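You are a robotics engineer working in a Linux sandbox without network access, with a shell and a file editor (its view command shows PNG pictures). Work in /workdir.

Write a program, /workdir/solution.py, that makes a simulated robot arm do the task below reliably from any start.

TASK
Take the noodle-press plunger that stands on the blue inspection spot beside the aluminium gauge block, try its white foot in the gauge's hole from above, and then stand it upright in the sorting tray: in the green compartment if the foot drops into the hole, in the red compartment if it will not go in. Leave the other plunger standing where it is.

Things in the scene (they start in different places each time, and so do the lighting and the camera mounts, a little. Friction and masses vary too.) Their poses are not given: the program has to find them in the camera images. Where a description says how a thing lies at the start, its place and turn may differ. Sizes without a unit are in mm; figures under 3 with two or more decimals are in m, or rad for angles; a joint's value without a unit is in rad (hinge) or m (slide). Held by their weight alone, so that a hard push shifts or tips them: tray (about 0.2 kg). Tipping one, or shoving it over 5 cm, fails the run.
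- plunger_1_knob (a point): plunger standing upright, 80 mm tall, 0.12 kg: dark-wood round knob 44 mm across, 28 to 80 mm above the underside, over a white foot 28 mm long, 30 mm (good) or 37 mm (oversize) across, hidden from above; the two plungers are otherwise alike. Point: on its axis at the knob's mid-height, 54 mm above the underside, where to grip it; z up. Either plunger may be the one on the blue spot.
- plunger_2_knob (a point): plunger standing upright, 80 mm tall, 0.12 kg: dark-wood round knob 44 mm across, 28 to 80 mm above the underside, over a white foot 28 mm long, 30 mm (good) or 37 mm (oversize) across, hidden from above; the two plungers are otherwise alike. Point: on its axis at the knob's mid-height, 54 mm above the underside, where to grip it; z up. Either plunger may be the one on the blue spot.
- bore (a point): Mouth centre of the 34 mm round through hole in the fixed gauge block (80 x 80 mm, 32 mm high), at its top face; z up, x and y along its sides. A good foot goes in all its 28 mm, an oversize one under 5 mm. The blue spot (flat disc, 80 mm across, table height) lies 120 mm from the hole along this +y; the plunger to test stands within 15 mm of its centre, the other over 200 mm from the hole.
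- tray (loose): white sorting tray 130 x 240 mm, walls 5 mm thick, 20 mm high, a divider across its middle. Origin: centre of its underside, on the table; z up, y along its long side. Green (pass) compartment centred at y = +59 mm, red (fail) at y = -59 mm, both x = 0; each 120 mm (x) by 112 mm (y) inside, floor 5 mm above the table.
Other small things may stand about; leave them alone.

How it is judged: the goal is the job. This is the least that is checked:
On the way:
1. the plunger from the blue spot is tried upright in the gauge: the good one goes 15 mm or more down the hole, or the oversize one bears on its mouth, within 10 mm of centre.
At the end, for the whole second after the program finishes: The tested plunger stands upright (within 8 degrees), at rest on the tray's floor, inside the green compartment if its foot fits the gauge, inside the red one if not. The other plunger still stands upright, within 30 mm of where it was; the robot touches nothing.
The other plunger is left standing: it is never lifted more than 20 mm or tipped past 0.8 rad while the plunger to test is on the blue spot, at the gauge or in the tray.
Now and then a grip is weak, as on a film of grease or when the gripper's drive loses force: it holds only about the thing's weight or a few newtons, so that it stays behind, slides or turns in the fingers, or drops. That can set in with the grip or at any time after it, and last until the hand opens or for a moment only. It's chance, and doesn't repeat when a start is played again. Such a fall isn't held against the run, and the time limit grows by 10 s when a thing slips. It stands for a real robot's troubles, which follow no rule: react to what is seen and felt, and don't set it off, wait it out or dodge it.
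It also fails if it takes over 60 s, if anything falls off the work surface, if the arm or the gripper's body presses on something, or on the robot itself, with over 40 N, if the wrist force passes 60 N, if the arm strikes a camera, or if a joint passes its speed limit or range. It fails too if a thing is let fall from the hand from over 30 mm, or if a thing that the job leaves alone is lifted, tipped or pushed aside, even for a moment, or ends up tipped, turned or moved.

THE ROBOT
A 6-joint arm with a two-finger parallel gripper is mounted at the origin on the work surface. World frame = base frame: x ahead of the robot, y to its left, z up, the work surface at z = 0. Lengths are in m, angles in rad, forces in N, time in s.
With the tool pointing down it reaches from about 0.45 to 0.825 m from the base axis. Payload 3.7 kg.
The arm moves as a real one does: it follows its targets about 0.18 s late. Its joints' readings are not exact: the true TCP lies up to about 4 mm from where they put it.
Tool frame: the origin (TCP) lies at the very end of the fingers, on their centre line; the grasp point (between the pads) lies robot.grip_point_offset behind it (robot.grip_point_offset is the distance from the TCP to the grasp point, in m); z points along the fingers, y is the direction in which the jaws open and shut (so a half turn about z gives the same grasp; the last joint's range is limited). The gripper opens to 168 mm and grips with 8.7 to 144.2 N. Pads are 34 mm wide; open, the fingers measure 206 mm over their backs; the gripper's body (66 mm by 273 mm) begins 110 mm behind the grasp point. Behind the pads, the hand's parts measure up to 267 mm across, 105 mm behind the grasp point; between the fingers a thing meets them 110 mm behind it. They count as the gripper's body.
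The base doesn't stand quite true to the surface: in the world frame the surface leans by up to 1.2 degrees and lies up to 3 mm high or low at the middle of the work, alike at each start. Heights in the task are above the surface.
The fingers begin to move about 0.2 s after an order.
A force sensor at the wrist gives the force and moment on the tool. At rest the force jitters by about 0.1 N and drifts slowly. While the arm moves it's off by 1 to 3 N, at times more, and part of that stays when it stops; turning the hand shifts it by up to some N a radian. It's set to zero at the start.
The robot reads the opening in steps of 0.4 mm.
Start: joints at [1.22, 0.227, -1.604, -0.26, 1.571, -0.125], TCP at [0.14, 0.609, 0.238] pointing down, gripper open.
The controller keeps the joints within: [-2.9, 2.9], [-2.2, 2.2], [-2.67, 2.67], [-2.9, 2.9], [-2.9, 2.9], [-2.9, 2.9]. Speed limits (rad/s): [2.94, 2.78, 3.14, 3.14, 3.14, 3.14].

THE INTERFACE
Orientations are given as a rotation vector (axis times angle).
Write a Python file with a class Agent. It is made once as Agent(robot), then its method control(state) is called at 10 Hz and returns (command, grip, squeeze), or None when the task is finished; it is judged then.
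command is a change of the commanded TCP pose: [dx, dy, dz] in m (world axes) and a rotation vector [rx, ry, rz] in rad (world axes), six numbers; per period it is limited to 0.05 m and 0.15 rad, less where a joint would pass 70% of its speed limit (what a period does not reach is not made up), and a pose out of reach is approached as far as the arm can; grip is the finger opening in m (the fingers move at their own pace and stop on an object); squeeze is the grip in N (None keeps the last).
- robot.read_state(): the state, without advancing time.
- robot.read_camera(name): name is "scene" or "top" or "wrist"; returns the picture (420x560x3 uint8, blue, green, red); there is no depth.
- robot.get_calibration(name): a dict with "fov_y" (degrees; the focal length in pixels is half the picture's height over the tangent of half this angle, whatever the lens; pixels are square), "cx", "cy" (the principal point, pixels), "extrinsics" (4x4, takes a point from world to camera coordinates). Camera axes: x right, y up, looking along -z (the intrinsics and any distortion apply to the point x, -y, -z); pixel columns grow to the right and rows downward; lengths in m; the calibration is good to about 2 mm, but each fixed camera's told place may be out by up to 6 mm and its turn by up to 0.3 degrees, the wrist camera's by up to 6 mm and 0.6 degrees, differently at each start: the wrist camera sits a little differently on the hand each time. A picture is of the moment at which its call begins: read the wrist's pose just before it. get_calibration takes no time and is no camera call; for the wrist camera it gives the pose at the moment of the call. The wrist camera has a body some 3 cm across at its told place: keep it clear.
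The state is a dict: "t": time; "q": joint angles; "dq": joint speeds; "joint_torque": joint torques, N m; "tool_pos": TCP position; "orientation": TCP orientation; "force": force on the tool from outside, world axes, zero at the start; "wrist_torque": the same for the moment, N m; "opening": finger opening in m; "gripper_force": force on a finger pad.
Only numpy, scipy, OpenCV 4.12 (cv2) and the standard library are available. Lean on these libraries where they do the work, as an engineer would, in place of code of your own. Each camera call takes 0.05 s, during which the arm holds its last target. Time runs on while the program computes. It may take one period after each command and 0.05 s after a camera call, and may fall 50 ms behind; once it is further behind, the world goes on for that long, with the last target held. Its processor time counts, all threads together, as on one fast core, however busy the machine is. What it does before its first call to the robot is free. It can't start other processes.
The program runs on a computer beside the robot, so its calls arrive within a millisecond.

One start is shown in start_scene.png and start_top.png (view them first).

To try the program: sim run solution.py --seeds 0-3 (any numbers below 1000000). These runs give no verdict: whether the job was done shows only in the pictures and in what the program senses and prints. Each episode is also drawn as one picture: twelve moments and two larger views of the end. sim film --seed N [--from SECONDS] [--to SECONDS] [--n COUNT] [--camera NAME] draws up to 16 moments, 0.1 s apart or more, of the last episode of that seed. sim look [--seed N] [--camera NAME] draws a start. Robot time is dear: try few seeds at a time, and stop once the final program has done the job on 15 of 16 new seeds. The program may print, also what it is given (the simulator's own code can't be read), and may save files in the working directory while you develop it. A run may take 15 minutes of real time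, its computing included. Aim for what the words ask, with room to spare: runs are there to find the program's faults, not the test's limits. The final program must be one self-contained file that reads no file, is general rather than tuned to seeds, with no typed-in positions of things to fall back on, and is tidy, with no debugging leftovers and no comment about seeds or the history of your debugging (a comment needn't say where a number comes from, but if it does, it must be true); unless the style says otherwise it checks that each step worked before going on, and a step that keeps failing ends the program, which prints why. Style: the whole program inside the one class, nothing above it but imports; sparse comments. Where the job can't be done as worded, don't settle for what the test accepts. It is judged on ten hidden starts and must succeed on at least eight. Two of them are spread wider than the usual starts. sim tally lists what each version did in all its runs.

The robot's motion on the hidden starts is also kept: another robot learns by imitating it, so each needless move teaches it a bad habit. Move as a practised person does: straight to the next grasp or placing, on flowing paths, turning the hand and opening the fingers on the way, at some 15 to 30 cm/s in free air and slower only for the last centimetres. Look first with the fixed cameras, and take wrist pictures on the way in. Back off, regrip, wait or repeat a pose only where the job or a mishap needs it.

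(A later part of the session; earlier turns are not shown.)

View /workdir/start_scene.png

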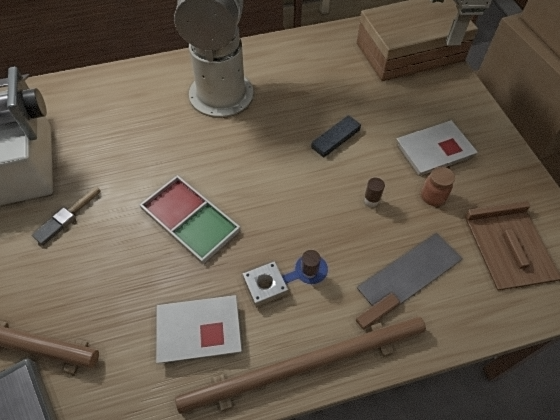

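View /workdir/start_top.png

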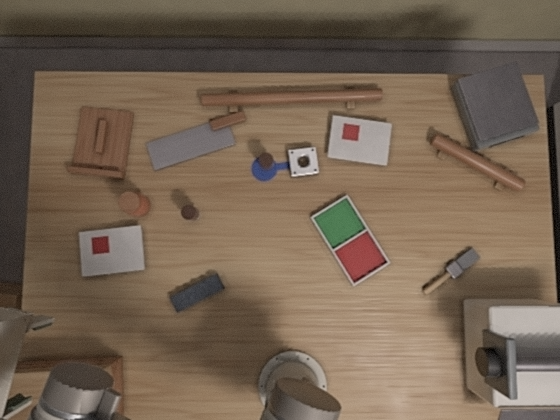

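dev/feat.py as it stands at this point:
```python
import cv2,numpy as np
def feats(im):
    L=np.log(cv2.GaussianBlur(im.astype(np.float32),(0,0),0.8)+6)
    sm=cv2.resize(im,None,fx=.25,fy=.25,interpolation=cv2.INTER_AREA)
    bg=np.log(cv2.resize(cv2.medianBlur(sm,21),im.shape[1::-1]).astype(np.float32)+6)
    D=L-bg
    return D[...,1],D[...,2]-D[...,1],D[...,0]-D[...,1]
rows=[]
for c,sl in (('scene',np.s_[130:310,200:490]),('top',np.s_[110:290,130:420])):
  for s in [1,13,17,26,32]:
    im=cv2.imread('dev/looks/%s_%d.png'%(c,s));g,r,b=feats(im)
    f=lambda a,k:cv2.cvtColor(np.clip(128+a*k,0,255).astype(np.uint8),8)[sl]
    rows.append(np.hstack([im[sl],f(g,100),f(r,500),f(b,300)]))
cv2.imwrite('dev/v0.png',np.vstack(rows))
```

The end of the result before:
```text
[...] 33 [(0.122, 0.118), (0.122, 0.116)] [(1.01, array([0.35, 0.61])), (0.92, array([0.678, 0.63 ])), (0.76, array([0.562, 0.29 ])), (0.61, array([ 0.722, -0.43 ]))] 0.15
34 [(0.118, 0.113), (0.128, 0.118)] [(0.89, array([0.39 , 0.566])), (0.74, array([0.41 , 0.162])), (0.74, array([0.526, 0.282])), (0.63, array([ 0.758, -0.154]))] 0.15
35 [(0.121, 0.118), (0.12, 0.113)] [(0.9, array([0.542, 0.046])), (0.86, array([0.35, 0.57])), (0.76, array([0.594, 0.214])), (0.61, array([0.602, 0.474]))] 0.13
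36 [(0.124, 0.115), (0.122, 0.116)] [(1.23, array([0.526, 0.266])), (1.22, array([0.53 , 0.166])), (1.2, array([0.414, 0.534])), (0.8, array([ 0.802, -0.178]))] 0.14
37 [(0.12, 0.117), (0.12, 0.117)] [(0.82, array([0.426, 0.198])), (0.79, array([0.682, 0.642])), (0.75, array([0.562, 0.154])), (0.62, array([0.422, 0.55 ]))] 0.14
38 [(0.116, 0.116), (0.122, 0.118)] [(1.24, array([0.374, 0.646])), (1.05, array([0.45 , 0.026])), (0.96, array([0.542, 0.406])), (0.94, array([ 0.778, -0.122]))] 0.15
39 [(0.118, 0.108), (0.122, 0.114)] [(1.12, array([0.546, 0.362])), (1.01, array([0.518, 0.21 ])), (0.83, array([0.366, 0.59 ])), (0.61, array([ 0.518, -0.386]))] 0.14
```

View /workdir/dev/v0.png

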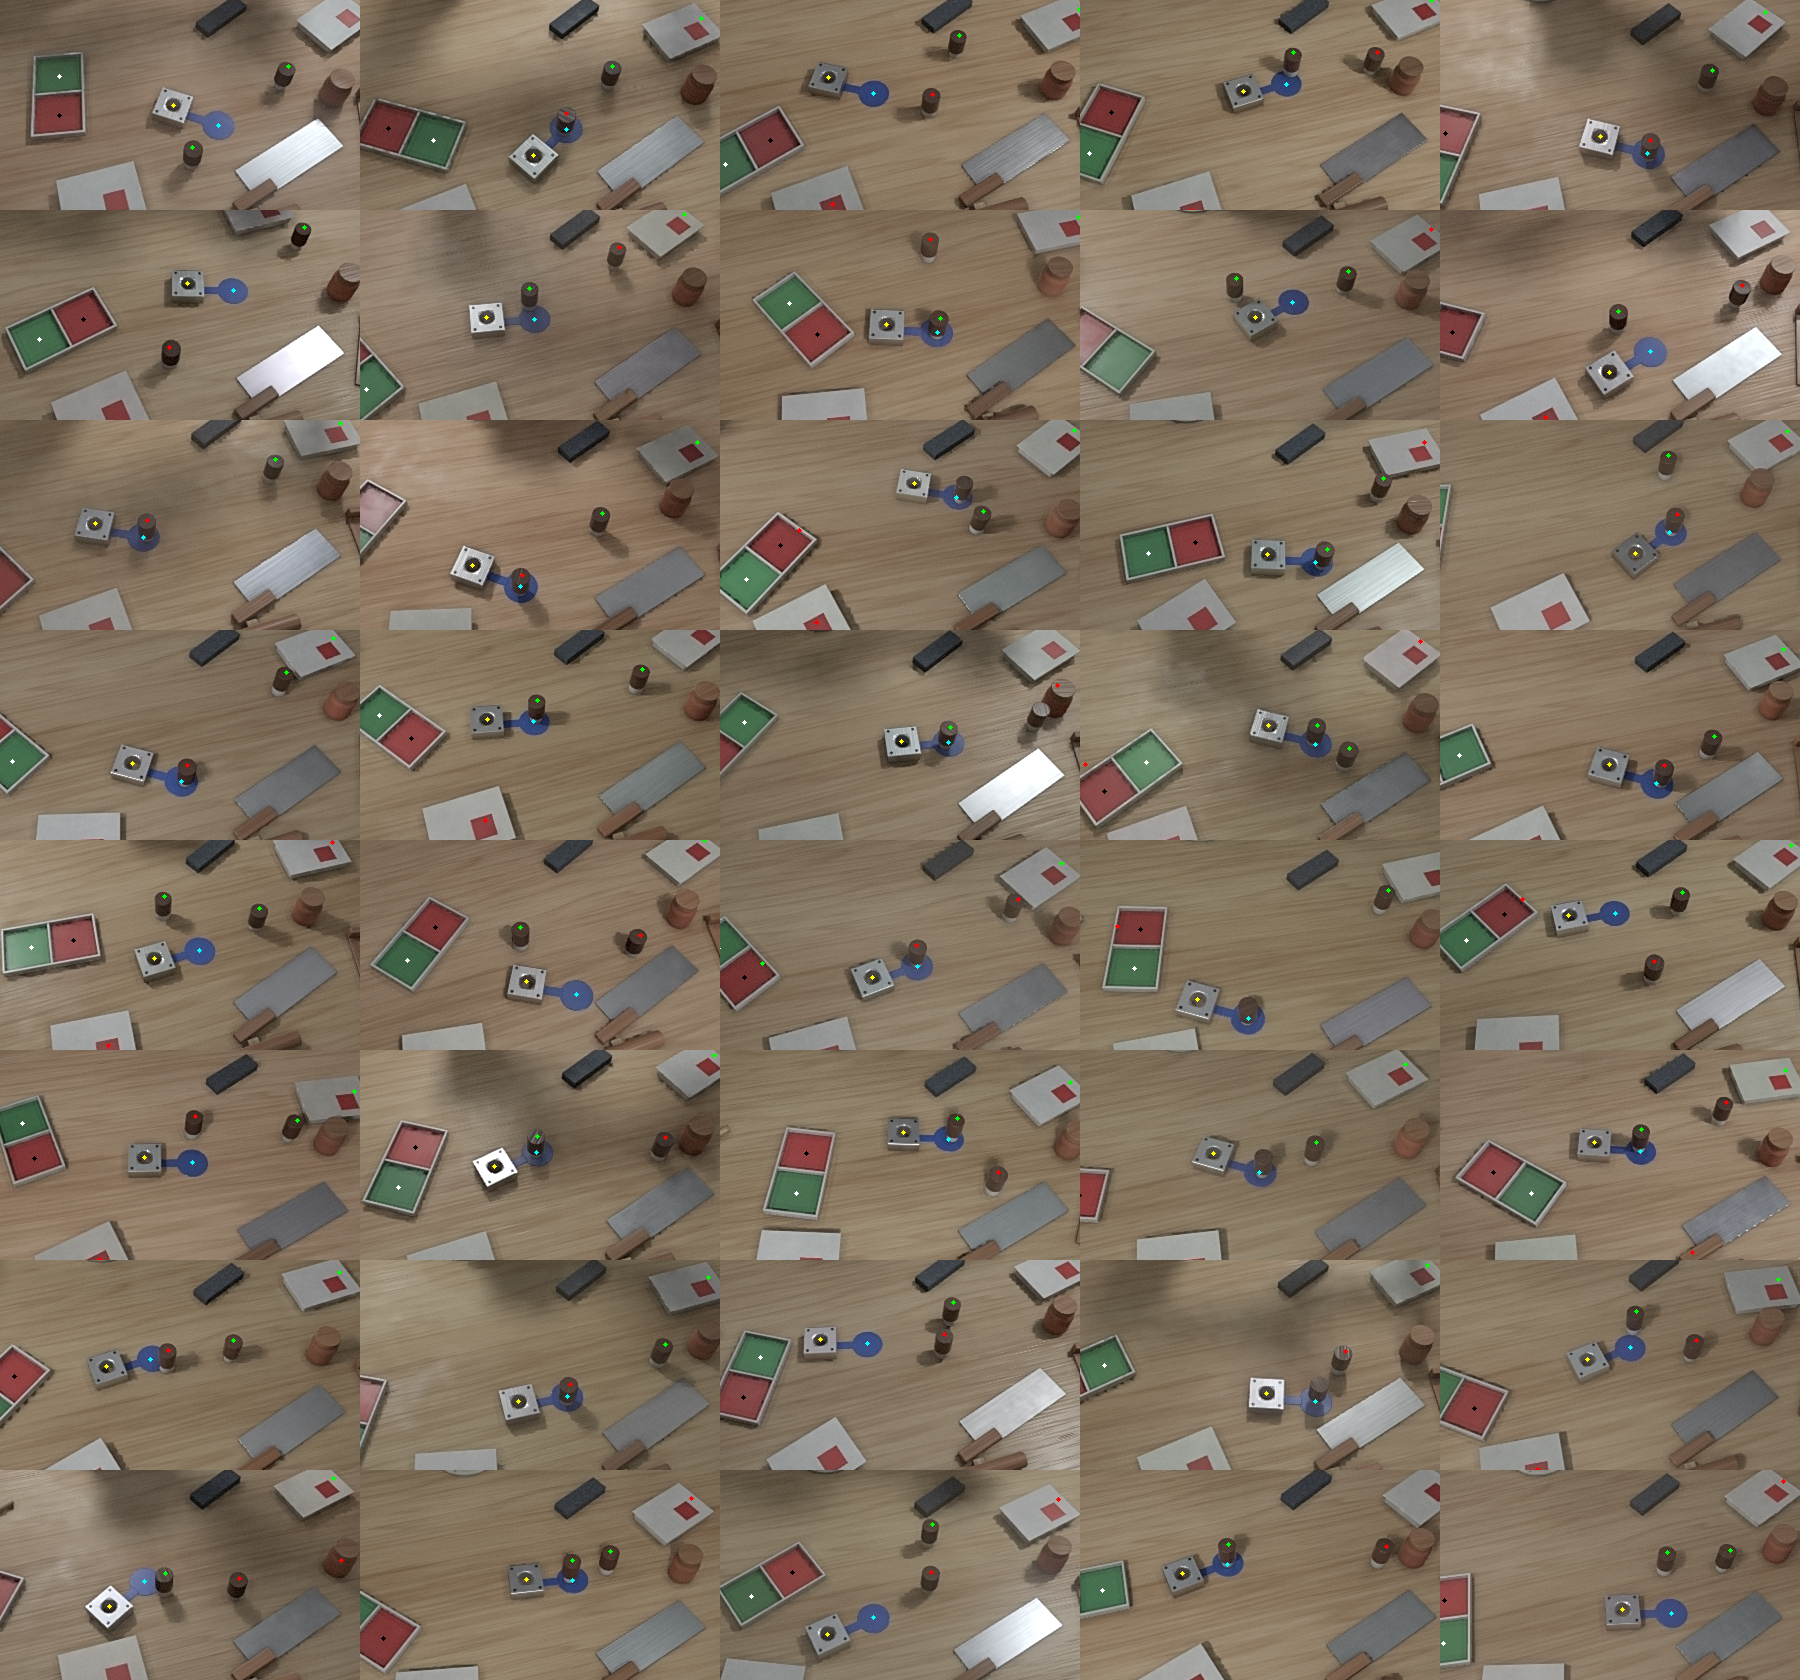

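```bash
cd /workdir; cat > dev/ex_tail.py <<'E'

Base=Agent
import pickle
class Agent(Base):
    def __init__(s,r):
        Base.__init__(s,r); s.log=[]; s.views=[]; s.gen=s.run(); s.grip=0.168; s.sq=30
    def control(s,st):
        s.st=st
        try: d=next(s.gen)
        except StopIteration:
            pickle.dump((s.log,s.views),open('/workdir/dev/ex.pkl','wb')); return None
        s.log.append((st,s.cmd.copy(),s.grip)); return d,s.grip,s.sq
    def shot(s):
        st=s.robot.read_state(); v=s.snap('wrist'); v['st']=st; s.views.append(v)
    def go(s,goal,T,every=0,stop=None):
        a=s.cmd.copy(); t0=s.robot.read_state()['t']; k=0
        while True:
            if every and k%every==0: s.shot()
            k+=1
            u=min(1,(s.robot.read_state()['t']+0.1-t0)/T); w=u if stop else u*u*(3-2*u)
            n=a+(np.array(goal)-a)*w; d=n-s.cmd; s.cmd=n
            yield np.r_[d[:3],0,0,d[3]]
            if u>=1 or (stop and stop()): return
    def run(s):
        vs=[s.snap(c) for c in ('top','scene')]
        for v in vs: v['tints']=s.tints(v['image'])
        st=[s.find_station(v) for v in vs]; print(st); spot,hole=np.mean(st,0)
        p=min(s.find_plungers(vs[1]),key=lambda p:np.linalg.norm(p[1]-spot))[1]+spot-st[1][0]
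        tr=[s.find_tray(v) for v in vs];print(p,tr)
        s.views+=vs
        x=Rotation.from_rotvec(s.st['orientation']).as_matrix()[:,0]
        s.cmd=np.r_[s.st['tool_pos'],np.arctan2(x[1],x[0])]
        yaw=0.3;s.grip=0.09
        yield from s.go([*p,0.12,yaw],3.0,3)
        yield from s.go([*p,0.0425,yaw],1.0,3)
        yield from s.go(s.cmd,0.5,3)
        s.grip=0
        yield from s.go(s.cmd,1.0)
        s.shot()
        yield from s.go([*p,0.095,yaw],0.6,3)
        yield from s.go([*hole,0.095,yaw],1.0,3)
        yield from s.go(s.cmd,0.5,3)
        f=s.st['force'][2]
        yield from s.go([*hole,0.05,yaw],3.0,5,lambda:s.st['force'][2]-f>4)
        yield from s.go(s.cmd,0.8,4)
        yield from s.go([*hole,0.1,yaw],0.6,3)
        g=tr[0][0]
        yield from s.go([*g,0.1,yaw],1.5,3)
        yield from s.go([*g,0.06,yaw],0.8,3)
        f=s.st['force'][2]
        yield from s.go([*g,0.035,yaw],1.2,0,lambda:s.st['force'][2]-f>4)
        yield from s.go(s.cmd,0.5)
        s.grip=0.08
        yield from s.go(s.cmd,0.6,3)
        yield from s.go([*g,0.14,yaw],0.8,3)
E
cat dev/coarse.py dev/ex_tail.py > dev/ex.py; sim run dev/ex.py --seeds 1; python3 -c "
import pickle,numpy as np,cv2
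np.set_printoptions(precision=2,suppress=True,linewidth=200)
L,V=pickle.load(open('dev/ex.pkl','rb'))
for st,c,g in L: print('%.2f'%st['t'],c[:3]*1e3,st['tool_pos']*1e3,st['force'],st['wrist_torque'],'%.1f %.1f'%(st['opening']*1e3,st['gripper_force']))
V=V[2:];print(len(V))
T=[cv2.putText(v['image'].copy(),'%d %.2f'%(i,v['st']['t']),(5,400),0,1,(0,255,255),2) for i,v in enumerate(V)]
T=[T[i] for i in np.linspace(5,len(V)-1,16).astype(int)]
cv2.imwrite('dev/v0.png',np.vstack([np.hstack(T[i:i+4]) for i in range(0,16,4)]))
"
```

View /workdir/dev/v0.png

```text
seed 1: ran (18.25 s)
  peaks (forces smoothed over 0.04 s; joint_speed as a share of its limit): {'wrist_N': 46.74, 'joint_speed': 0.23}
  printed:
    [(array([0.59      , 0.15000002]), array([0.648     , 0.04807698])), (array([0.594     , 0.14200002]), array([0.65759031, 0.04023425]))]
    [0.596      0.14200002] [(array([ 0.53523522, -0.16427067]), array([ 0.47141504, -0.26263507])), (array([ 0.54260606, -0.17261394]), array([ 0.48088   , -0.27061239]))]
seed 1 drawn, picture: /workdir/pics/film_4_1.png
1 run
0.00 [143.06 605.34 237.1 ] [139.75 608.73 237.96] [0. 0. 0.] [0.01 0.01 0.  ] 167.9 0.0
0.25 [148.73 599.54 235.64] [139.8  608.68 238.06] [-0.37  0.42 -0.01] [0.03 0.04 0.01] 167.9 0.0
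0.35 [156.94 591.15 233.52] [141.21 607.19 237.68] [-0.67  1.12  0.58] [0.09 0.08 0.02] 167.9 0.0
0.45 [173.55 574.15 229.22] [145.39 602.88 236.47] [-1.09  1.04  0.42] [0.07 0.09 0.01] 158.2 0.0
0.60 [187.2  560.19 225.69] [155.37 593.41 234.72] [-0.85  1.68  0.5 ] [ 0.11  0.12 -0.  ] 135.8 0.0
0.70 [202.68 544.35 221.69] [165.33 583.25 231.71] [-0.6   0.83 -1.57] [0.08 0.1  0.  ] 120.1 0.0
0.80 [228.88 517.56 214.92] [178.7  569.58 228.35] [-0.77 -0.28  0.05] [ 0.03  0.05 -0.  ] 104.7 0.0
0.95 [248.03 497.96 209.96] [199.16 549.42 224.22] [-1.14  1.54  0.86] [0.14 0.14 0.02] 90.9 0.0
1.05 [268.3  477.23 204.72] [215.47 532.64 219.3 ] [-2.48  0.66  1.21] [0.1  0.11 0.01] 90.1 0.0
1.15 [300.35 444.44 196.44] [235.46 512.13 214.16] [-1.94 -0.82 -2.19] [-0.    0.02  0.01] 90.1 0.0
1.30 [322.52 421.76 190.7 ] [263.33 484.24 208.02] [-2.18  1.17  2.63] [0.12 0.14 0.01] 90.1 0.0
1.40 [345.1  398.67 184.87] [283.86 463.48 202.28] [-0.1   1.47 -0.73] [0.1  0.11 0.01] 90.1 0.0
1.50 [379.28 363.7  176.03] [307.72 438.92 196.02] [-0.47 -0.31 -0.65] [-0.04 -0.01  0.01] 90.1 0.0
1.65 [401.98 340.48 170.16] [339.26 406.56 188.3 ] [-2.78  2.59 -0.43] [0.07 0.15 0.01] 90.1 0.0
1.75 [424.38 317.56 164.37] [361.76 384.48 183.17] [-2.13  1.49 -0.6 ] [0.1  0.1  0.01] 90.1 0.0
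1.85 [456.96 284.23 155.95] [386.85 358.74 177.  ] [0.47 0.31 3.34] [-0.06 -0.02  0.01] 90.1 0.0
2.00 [477.71 263.   150.58] [418.25 325.41 168.3 ] [-1.86  0.77 -1.  ] [0.04 0.13 0.  ] 90.1 0.0
2.10 [497.45 242.81 145.48] [439.47 303.74 162.64] [-1.64  1.01 -0.1 ] [0.08 0.09 0.01] 90.1 0.0
2.20 [524.71 214.93 138.43] [462.57 279.42 156.1 ] [ 0.85  0.71 -1.95] [-0.07 -0.05 -0.  ] 90.1 0.0
2.35 [541.03 198.24 134.21] [490.4  249.19 147.61] [-1.82  0.64 -0.13] [0.01 0.12 0.  ] 90.1 0.0
2.45 [555.62 183.31 130.44] [509.43 231.09 144.09] [-1.43 -1.    1.04] [ 0.06  0.01 -0.  ] 90.1 0.0
2.55 [573.83 164.68 125.73] [528.47 211.25 138.9 ] [-0.57 -0.08 -1.01] [-0.07 -0.08  0.01] 90.1 0.0
2.70 [583.23 155.07 123.3 ] [549.56 188.05 131.86] [-1.86 -1.23  0.  ] [-0.04  0.07  0.  ] 90.1 0.0
2.80 [590.19 147.95 121.5 ] [563.3  176.06 129.93] [-1.44 -0.2   2.02] [ 0.02 -0.03  0.01] 90.1 0.0
2.90 [595.62 142.38 120.1 ] [575.68 163.79 126.51] [-1.28 -0.12 -0.  ] [-0.08 -0.1   0.  ] 90.1 0.0
3.05 [596. 142. 120.] [586.72 151.29 121.92] [-1.19 -1.41 -1.24] [-0.07 -0.03 -0.  ] 90.1 0.0
3.15 [596.   142.   115.29] [591.71 146.91 121.5 ] [-0.65 -0.05  0.45] [-0.04 -0.06 -0.  ] 90.1 0.0
3.30 [596.   142.   107.89] [595.35 143.65 120.92] [-1.67 -0.36  0.21] [-0.02 -0.01 -0.  ] 90.1 0.0
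3.40 [596.   142.    98.16] [596.96 143.35 119.65] [-1.32 -0.27  1.61] [ 0.01 -0.03  0.  ] 90.1 0.0
3.50 [596.   142.    81.25] [597.48 143.24 114.45] [-1.51  0.36  0.33] [ 0.01 -0.    0.01] 90.1 0.0
3.65 [596.   142.    69.78] [596.11 142.77 101.03] [-2.05  0.01 -1.05] [0.   0.07 0.  ] 90.1 0.0
3.75 [596.   142.    59.24] [596.98 142.72  91.31] [0.19 0.37 0.82] [ 0.   -0.01  0.  ] 90.1 0.0
3.85 [596.   142.    47.21] [596.39 142.6   78.4 ] [-0.95  0.45 -0.95] [ 0.01  0.01 -0.  ] 90.1 0.0
4.00 [596.   142.    43.06] [595.32 142.45  62.06] [-2.25  0.34 -1.62] [-0.    0.07  0.  ] 90.1 0.0
4.10 [596.  142.   42.5] [596.41 142.53  54.87] [-1.46  0.27 -0.01] [ 0.01 -0.03  0.  ] 90.1 0.0
4.20 [596.  142.   42.5] [595.87 142.41  47.5 ] [-1.7  -0.58 -0.9 ] [ 0.01  0.01 -0.01] 90.1 0.0
4.35 [596.  142.   42.5] [595.77 142.35  43.43] [-1.94  0.33 -0.29] [0.02 0.02 0.01] 90.1 0.0
4.45 [596.  142.   42.5] [596.47 142.42  43.86] [-1.87 -0.2  -0.01] [ 0.02  0.01 -0.  ] 90.1 0.0
4.55 [596.  142.   42.5] [596.67 142.44  44.  ] [-1.61 -0.12 -0.18] [ 0.01  0.02 -0.01] 90.1 0.0
4.70 [596.  142.   42.5] [596.49 142.47  43.74] [-1.81 -0.33 -0.28] [0.01 0.02 0.  ] 90.1 0.0
4.80 [596.  142.   42.5] [596.34 142.46  43.43] [-1.47  0.22  0.1 ] [0.01 0.01 0.01] 90.1 0.0
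4.90 [596.  142.   42.5] [596.24 142.45  43.21] [-1.61 -0.05  0.35] [ 0.   -0.    0.01] 90.1 0.0
5.00 [596.  142.   42.5] [596.2  142.44  43.12] [-1.62 -0.34  0.22] [ 0.01  0.01 -0.01] 90.1 0.0
5.10 [596.  142.   42.5] [596.19 142.44  43.1 ] [-1.53  0.06 -0.06] [0.   0.01 0.  ] 80.4 0.0
5.20 [596.  142.   42.5] [596.18 142.44  43.08] [-1.45 -0.01  0.16] [ 0.01 -0.    0.01] 65.4 0.0
5.30 [596.  142.   42.5] [596.22 142.41  43.09] [-1.34 -0.64  0.52] [-0.11 -0.03 -0.  ] 50.1 0.1
5.40 [596.  142.   42.5] [596.22 142.44  43.1 ] [-1.52 -0.25  0.87] [ 0.01  0.01 -0.01] 43.4 30.0
5.50 [596.  142.   42.5] [596.21 142.44  43.1 ] [-1.46 -0.21  0.85] [ 0.   -0.01 -0.  ] 43.4 30.0
5.60 [596.  142.   42.5] [596.22 142.45  43.1 ] [-1.63 -0.11  0.89] [-0.    0.02  0.01] 43.4 30.0
5.70 [596.  142.   42.5] [596.21 142.44  43.09] [-1.48 -0.14  0.86] [0. 0. 0.] 43.4 30.0
5.80 [596.  142.   50.7] [596.22 142.44  43.1 ] [-1.55 -0.12  0.97] [-0.  0. -0.] 43.4 30.0
6.00 [596.   142.    62.25] [596.09 142.43  43.11] [-1.02 -0.55  0.97] [ 0.01 -0.21 -0.01] 43.4 30.0
6.10 [596.   142.    75.25] [593.83 142.19  44.62] [-2.26  0.38 -3.6 ] [ 0.02  0.07 -0.  ] 43.4 30.0
6.20 [596.   142.    91.11] [594.16 142.22  53.76] [-2.37  1.06 -2.07] [0.01 0.02 0.01] 43.4 30.0
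6.35 [596. 142.  95.] [597.06 142.53  73.26] [-1.62 -0.13 -0.81] [ 0.02 -0.07 -0.  ] 43.4 30.0
6.45 [596. 142.  95.] [596.54 142.48  83.34] [-1.19 -0.09 -1.87] [0.02 0.07 0.  ] 43.4 30.0
6.55 [599.45 136.06  95.  ] [597.38 142.57  92.55] [-1.34  1.17  0.88] [0.02 0.   0.  ] 43.4 30.0
6.70 [604.87 126.71  95.  ] [596.81 142.3   95.55] [-2.72  0.06 -1.31] [0.1  0.09 0.  ] 43.4 30.0
6.80 [612.   114.43  95.  ] [597.98 139.45  95.34] [-2.4   1.73 -2.31] [0.15 0.1  0.01] 43.4 30.0
6.90 [624.4   93.08  95.  ] [602.14 132.5   95.45] [-1.89  0.93 -1.78] [ 0.14  0.08 -0.  ] 43.4 30.0
7.05 [632.8  78.6  95. ] [610.43 117.61  95.14] [-1.5   1.03 -2.11] [ 0.13  0.11 -0.01] 43.4 30.0
7.15 [640.53  65.29  95.  ] [618.34 104.7   95.56] [-2.17  2.85 -0.96] [0.11 0.06 0.02] 43.4 30.0
7.25 [649.34  50.1   95.  ] [627.62  88.86  95.61] [-1.45 -0.57 -1.5 ] [-0.03 -0.02  0.01] 43.4 30.0
7.40 [652.38  44.86  95.  ] [638.01  69.33  94.72] [-1.79 -0.76 -1.61] [-0.02  0.01  0.  ] 43.4 30.0
7.50 [652.8   44.16  95.  ] [644.33  59.28  95.26] [-1.2  -0.66 -0.02] [-0.03 -0.04  0.01] 43.4 30.0
7.60 [652.8   44.16  95.  ] [649.57  50.6   95.43] [-0.68 -0.99 -1.4 ] [-0.14 -0.1   0.  ] 43.4 30.0
7.75 [652.8   44.16  95.  ] [651.99  45.68  95.04] [-1.24 -0.95 -0.67] [-0.05 -0.02  0.01] 43.4 30.0
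7.85 [652.8   44.16  95.  ] [652.56  45.47  95.55] [-1.62  0.36 -0.94] [0.01 0.01 0.02] 43.4 30.0
7.95 [652.8   44.16  95.  ] [652.81  45.46  95.81] [-1.2  -0.11 -0.95] [ 0.01  0.01 -0.01] 43.4 30.0
8.10 [652.8   44.16  92.75] [652.94  45.19  95.85] [-1.44 -0.04 -0.69] [ 0.02  0.   -0.01] 43.4 30.0
8.25 [652.8   44.16  91.25] [652.88  44.85  95.52] [-1.62  0.18 -0.77] [ 0.01 -0.    0.01] 43.4 30.0
8.35 [652.8   44.16  89.75] [653.19  44.72  94.79] [-1.81 -0.16 -0.88] [ 0.01  0.01 -0.01] 43.4 30.0
8.45 [652.8   44.16  88.25] [653.6   44.64  93.48] [-1.07  0.23 -1.25] [ 0.02 -0.01  0.  ] 43.4 30.0
8.55 [652.8   44.16  86.75] [653.22  44.63  91.46] [-1.78  0.37 -1.  ] [ 0.03  0.02 -0.  ] 43.4 30.0
8.65 [652.8   44.16  84.5 ] [653.04  44.63  89.77] [-1.78  0.14 -1.17] [ 0.02  0.01 -0.01] 43.4 30.0
8.80 [652.8   44.16  83.  ] [652.97  44.63  87.73] [-1.6   0.17 -1.22] [0.02 0.01 0.  ] 43.4 30.0
8.90 [652.8   44.16  81.5 ] [653.1   44.58  86.44] [-1.8  -0.14 -0.92] [ 0.02 -0.01  0.01] 43.4 30.0
9.00 [652.8   44.16  80.  ] [653.    44.58  84.67] [-1.57 -0.04 -1.36] [ 0.02 -0.    0.01] 43.4 30.0
9.10 [652.8   44.16  78.5 ] [652.92  44.58  82.97] [-1.46 -0.39 -1.23] [ 0.03  0.01 -0.01] 43.4 30.0
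9.20 [652.8   44.16  76.25] [652.94  44.58  81.48] [-1.16  0.09 -0.56] [ 0.03  0.   -0.  ] 43.4 30.0
9.35 [652.8   44.16  74.75] [652.91  44.58  79.44] [-1.77  0.08 -0.95] [0.03 0.01 0.  ] 43.4 30.0
9.45 [652.8   44.16  73.25] [653.07  44.57  78.16] [-1.57  0.09 -0.88] [ 0.03 -0.01  0.01] 43.4 30.0
9.55 [652.8   44.16  71.75] [652.98  44.58  76.4 ] [-1.26  0.54 -0.83] [0.03 0.01 0.01] 43.4 30.0
9.65 [652.8   44.16  70.25] [652.9   44.58  74.71] [-1.28 -0.15 -0.86] [0.02 0.01 0.  ] 43.4 30.0
9.75 [652.8   44.16  68.  ] [652.93  44.58  73.23] [-1.58  0.22 -0.36] [ 0.01 -0.    0.01] 43.4 30.0
9.90 [652.8   44.16  68.  ] [654.31  44.51  72.85] [-4.82  0.1  12.59] [0.21 1.   0.03] 43.4 30.0
10.05 [652.8   44.16  68.  ] [655.61  44.46  72.52] [-7.42  0.65 25.37] [0.42 2.08 0.04] 43.4 30.0
10.15 [652.8   44.16  68.  ] [655.9   44.27  72.39] [-6.83 -1.53 23.69] [-0.18  1.83  0.06] 43.4 30.0
10.25 [652.8   44.16  68.  ] [655.86  43.81  72.18] [-5.25 -2.57 21.1 ] [-0.51  1.29  0.02] 43.4 30.0
10.35 [652.8   44.16  68.  ] [655.15  42.63  71.24] [-0.9  -6.98  8.84] [-1.98 -0.16 -0.03] 43.4 30.0
10.50 [652.8   44.16  68.  ] [653.97  41.9   69.46] [ 1.22 -6.45  0.12] [-2.15 -0.74  0.01] 43.4 30.0
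10.60 [652.8   44.16  68.  ] [653.94  41.85  69.36] [ 1.2  -6.32  0.1 ] [-2.12 -0.74  0.  ] 43.4 30.0
10.70 [652.8   44.16  68.  ] [653.93  41.85  69.35] [ 1.14 -6.25  0.21] [-2.12 -0.74  0.  ] 43.4 30.0
10.80 [652.8   44.16  73.  ] [653.93  41.85  69.35] [ 1.02 -6.31  0.09] [-2.13 -0.73  0.01] 43.4 30.0
10.95 [652.8   44.16  80.04] [653.73  41.81  69.23] [ 2.31 -6.59  0.71] [-2.32 -1.05  0.  ] 43.4 30.0
11.05 [652.8   44.16  87.96] [652.37  41.42  69.78] [ 4.42 -8.25 -3.87] [-2.74 -2.05  0.04] 43.4 30.0
11.15 [652.8   44.16  97.63] [651.66  43.01  74.06] [-1.2   0.64 -2.45] [ 0.17  0.02 -0.  ] 43.4 30.0
11.30 [652.8   44.16 100.  ] [652.66  43.67  85.32] [-1.46  0.61 -0.72] [ 0.02 -0.03  0.01] 43.4 30.0
11.40 [652.8   44.16 100.  ] [652.86  44.04  92.38] [-1.23 -0.26 -1.87] [0.03 0.02 0.  ] 43.4 30.0
11.50 [649.5   38.32 100.  ] [653.51  44.28  98.34] [-1.42 -0.15 -0.35] [ 0.04  0.   -0.01] 43.4 30.0
11.65 [644.09  28.72 100.  ] [653.16  44.43 100.45] [-1.23  0.33 -1.51] [ 0.08 -0.01 -0.  ] 43.4 30.0
11.75 [636.58  15.41 100.  ] [651.02  42.38  99.86] [-0.76  1.39 -1.36] [ 0.2  -0.06  0.  ] 43.4 30.0
11.85 [622.32  -9.88 100.  ] [646.55  35.27  99.39] [-1.61  1.14 -0.27] [ 0.17 -0.06 -0.  ] 43.4 30.0
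12.00 [611.41 -29.21 100.  ] [638.6   18.9  100.68] [ 0.82  0.46 -1.19] [ 0.19 -0.13 -0.01] 43.4 30.0
12.10 [599.88 -49.65 100.  ] [629.9    3.56 100.38] [ 0.85  2.35 -3.49] [ 0.16 -0.04  0.  ] 43.4 30.0
12.20 [582.33 -80.78 100.  ] [618.95 -16.1  100.52] [-1.58  1.03 -0.15] [0.04 0.01 0.01] 43.4 30.0
12.35 [ 571.06 -100.75  100.  ] [604.21 -43.94 101.6 ] [ 0.24  0.7  -1.32] [ 0.13 -0.09  0.01] 43.4 30.0
12.45 [ 560.63 -119.25  100.  ] [592.53 -63.75 100.88] [-0.66  1.24 -1.1 ] [ 0.11 -0.02  0.01] 43.4 30.0
12.55 [ 547.46 -142.59  100.  ] [579.8  -86.24 100.9 ] [-0.72 -0.33  0.42] [-0.06  0.06 -0.01] 43.4 30.0
12.70 [ 540.95 -154.14  100.  ] [ 564.9  -113.7   101.69] [-1.79 -0.02  1.2 ] [ 0.03 -0.01  0.  ] 43.4 30.0
12.80 [ 536.73 -161.62  100.  ] [ 555.48 -129.51  101.19] [-1.29 -0.29 -1.23] [-0.    0.04  0.01] 43.4 30.0
12.90 [ 535.24 -164.27  100.  ] [ 546.68 -144.84  101.13] [-0.21 -0.69 -1.11] [-0.14  0.11  0.01] 43.4 30.0
13.05 [ 535.24 -164.27   96.31] [ 539.14 -158.43  101.19] [-2.37 -0.56 -0.67] [-0.13  0.09  0.  ] 43.4 30.0
13.20 [ 535.24 -164.27   90.72] [ 536.53 -162.11  100.44] [-2.18 -0.29 -1.12] [-0.    0.05  0.01] 43.4 30.0
13.30 [ 535.24 -164.27   83.73] [ 536.64 -162.94   99.54] [-1.12  0.64  0.15] [ 0.02 -0.01  0.01] 43.4 30.0
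13.40 [ 535.24 -164.27   72.66] [ 536.52 -163.18   95.43] [-1.39 -0.45 -0.36] [ 0.02 -0.   -0.01] 43.4 30.0
13.55 [ 535.24 -164.27   66.25] [ 535.34 -163.12   85.59] [-1.76  0.57 -1.03] [0.05 0.05 0.  ] 43.4 30.0
13.65 [ 535.24 -164.27   61.72] [ 535.85 -163.61   79.17] [-0.45 -0.07 -0.89] [ 0.   -0.02  0.01] 43.4 30.0
13.75 [ 535.24 -164.27   60.  ] [ 535.21 -163.55   71.04] [-0.6  -0.23 -1.35] [0.03 0.01 0.01] 43.4 30.0
13.90 [ 535.24 -164.27   57.92] [ 534.58 -163.41   62.9 ] [-1.65  0.21 -2.21] [0.05 0.03 0.01] 43.4 30.0
14.00 [ 535.24 -164.27   55.83] [ 535.21 -163.73   61.54] [-1.33 -0.09 -1.04] [ 0.03 -0.   -0.  ] 43.4 30.0
14.10 [ 535.24 -164.27   53.75] [ 535.8  -164.01   60.52] [-1.58  0.26 -0.58] [ 0.02 -0.01  0.  ] 43.4 30.0
14.20 [ 535.24 -164.27   51.67] [ 535.78 -164.     58.45] [-0.96  0.18 -0.37] [ 0.04  0.   -0.  ] 43.4 30.0
14.30 [ 535.24 -164.27   49.58] [ 535.56 -163.9    55.98] [-1.69 -0.06 -1.19] [ 0.01  0.01 -0.02] 43.4 30.0
14.40 [ 535.24 -164.27   47.5 ] [ 535.44 -163.85   53.66] [-1.78  0.14 -0.86] [ 0.04 -0.    0.  ] 43.4 30.0
14.50 [ 535.24 -164.27   45.42] [ 535.43 -163.85   51.53] [-1.91  0.71 -1.8 ] [0.02 0.   0.  ] 43.4 30.0
14.60 [ 535.24 -164.27   43.33] [ 535.43 -163.85   49.44] [-1.01  0.54 -1.37] [0.02 0.01 0.  ] 43.4 30.0
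14.70 [ 535.24 -164.27   41.25] [ 535.43 -163.85   47.36] [-0.98  0.09 -1.02] [ 0.03 -0.01  0.  ] 43.4 30.0
14.80 [ 535.24 -164.27   39.17] [ 535.42 -163.84   45.26] [-1.26 -0.02 -1.09] [0.03 0.   0.01] 43.4 30.0
14.90 [ 535.24 -164.27   37.08] [ 535.42 -163.84   43.17] [-1.56  0.12 -1.08] [0.03 0.01 0.  ] 43.4 30.0
15.00 [ 535.24 -164.27   37.08] [ 536.88 -164.5    42.63] [-6.05  2.2  26.3 ] [1.15 1.63 0.02] 43.4 30.1
15.10 [ 535.24 -164.27   37.08] [ 538.34 -165.22   42.47] [-8.23  1.1  39.06] [ 0.92  2.06 -0.03] 43.4 30.1
15.20 [ 535.24 -164.27   37.08] [ 539.   -165.64   42.27] [-9.07  3.61 44.64] [ 1.51  2.4  -0.01] 43.4 30.2
15.30 [ 535.24 -164.27   37.08] [ 539.22 -165.72   42.26] [-10.63   5.46  45.52] [1.94 2.76 0.01] 43.4 30.2
15.40 [ 535.24 -164.27   37.08] [ 539.3  -165.75   42.28] [-9.42  4.05 43.84] [ 1.53  2.52 -0.  ] 43.4 30.2
15.50 [ 535.24 -164.27   37.08] [ 539.32 -165.76   42.27] [-9.88  4.41 44.52] [1.68 2.63 0.01] 43.4 30.2
15.65 [ 535.24 -164.27   37.08] [ 539.33 -165.76   42.27] [-9.89  4.55 44.5 ] [1.72 2.65 0.  ] 43.4 30.2
15.75 [ 535.24 -164.27   37.08] [ 539.34 -165.76   42.27] [-10.15   4.63  44.53] [ 1.73  2.66 -0.  ] 43.4 30.2
15.85 [ 535.24 -164.27   37.08] [ 536.46 -164.57   39.06] [-2.35  0.21 -0.4 ] [ 0.05  0.1  -0.  ] 53.1 0.0
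16.00 [ 535.24 -164.27   37.08] [ 535.41 -164.09   37.49] [-1.73 -0.26 -0.03] [0.02 0.01 0.  ] 75.2 0.0
16.10 [ 535.24 -164.27   46.58] [ 535.31 -164.04   37.4 ] [-1.76 -0.26  0.29] [ 0.02 -0.    0.01] 79.3 0.0
16.25 [ 535.24 -164.27   60.95] [ 534.63 -163.73   37.07] [-1.41  0.02 -0.67] [-0.   -0.05 -0.  ] 80.0 0.0
16.35 [ 535.24 -164.27   78.94] [ 532.64 -162.8    39.6 ] [-2.5  -0.28 -2.56] [ 0.04  0.05 -0.01] 80.0 0.0
16.45 [ 535.24 -164.27  107.44] [ 533.21 -163.06   50.83] [-1.2   0.53 -1.58] [ 0.01 -0.02 -0.  ] 80.0 0.0
16.60 [ 535.24 -164.27  123.92] [ 535.25 -164.01   74.27] [-1.21 -0.1  -0.23] [-0.02 -0.07 -0.  ] 80.0 0.0
16.70 [ 535.24 -164.27  135.58] [ 534.24 -163.55   90.68] [-1.64  0.48 -1.85] [ 0.04  0.05 -0.  ] 80.0 0.0
16.80 [ 535.24 -164.27  140.  ] [ 535.6  -164.18  111.53] [-1.41  0.29  1.36] [ 0.01 -0.02  0.01] 80.0 0.0
43
```

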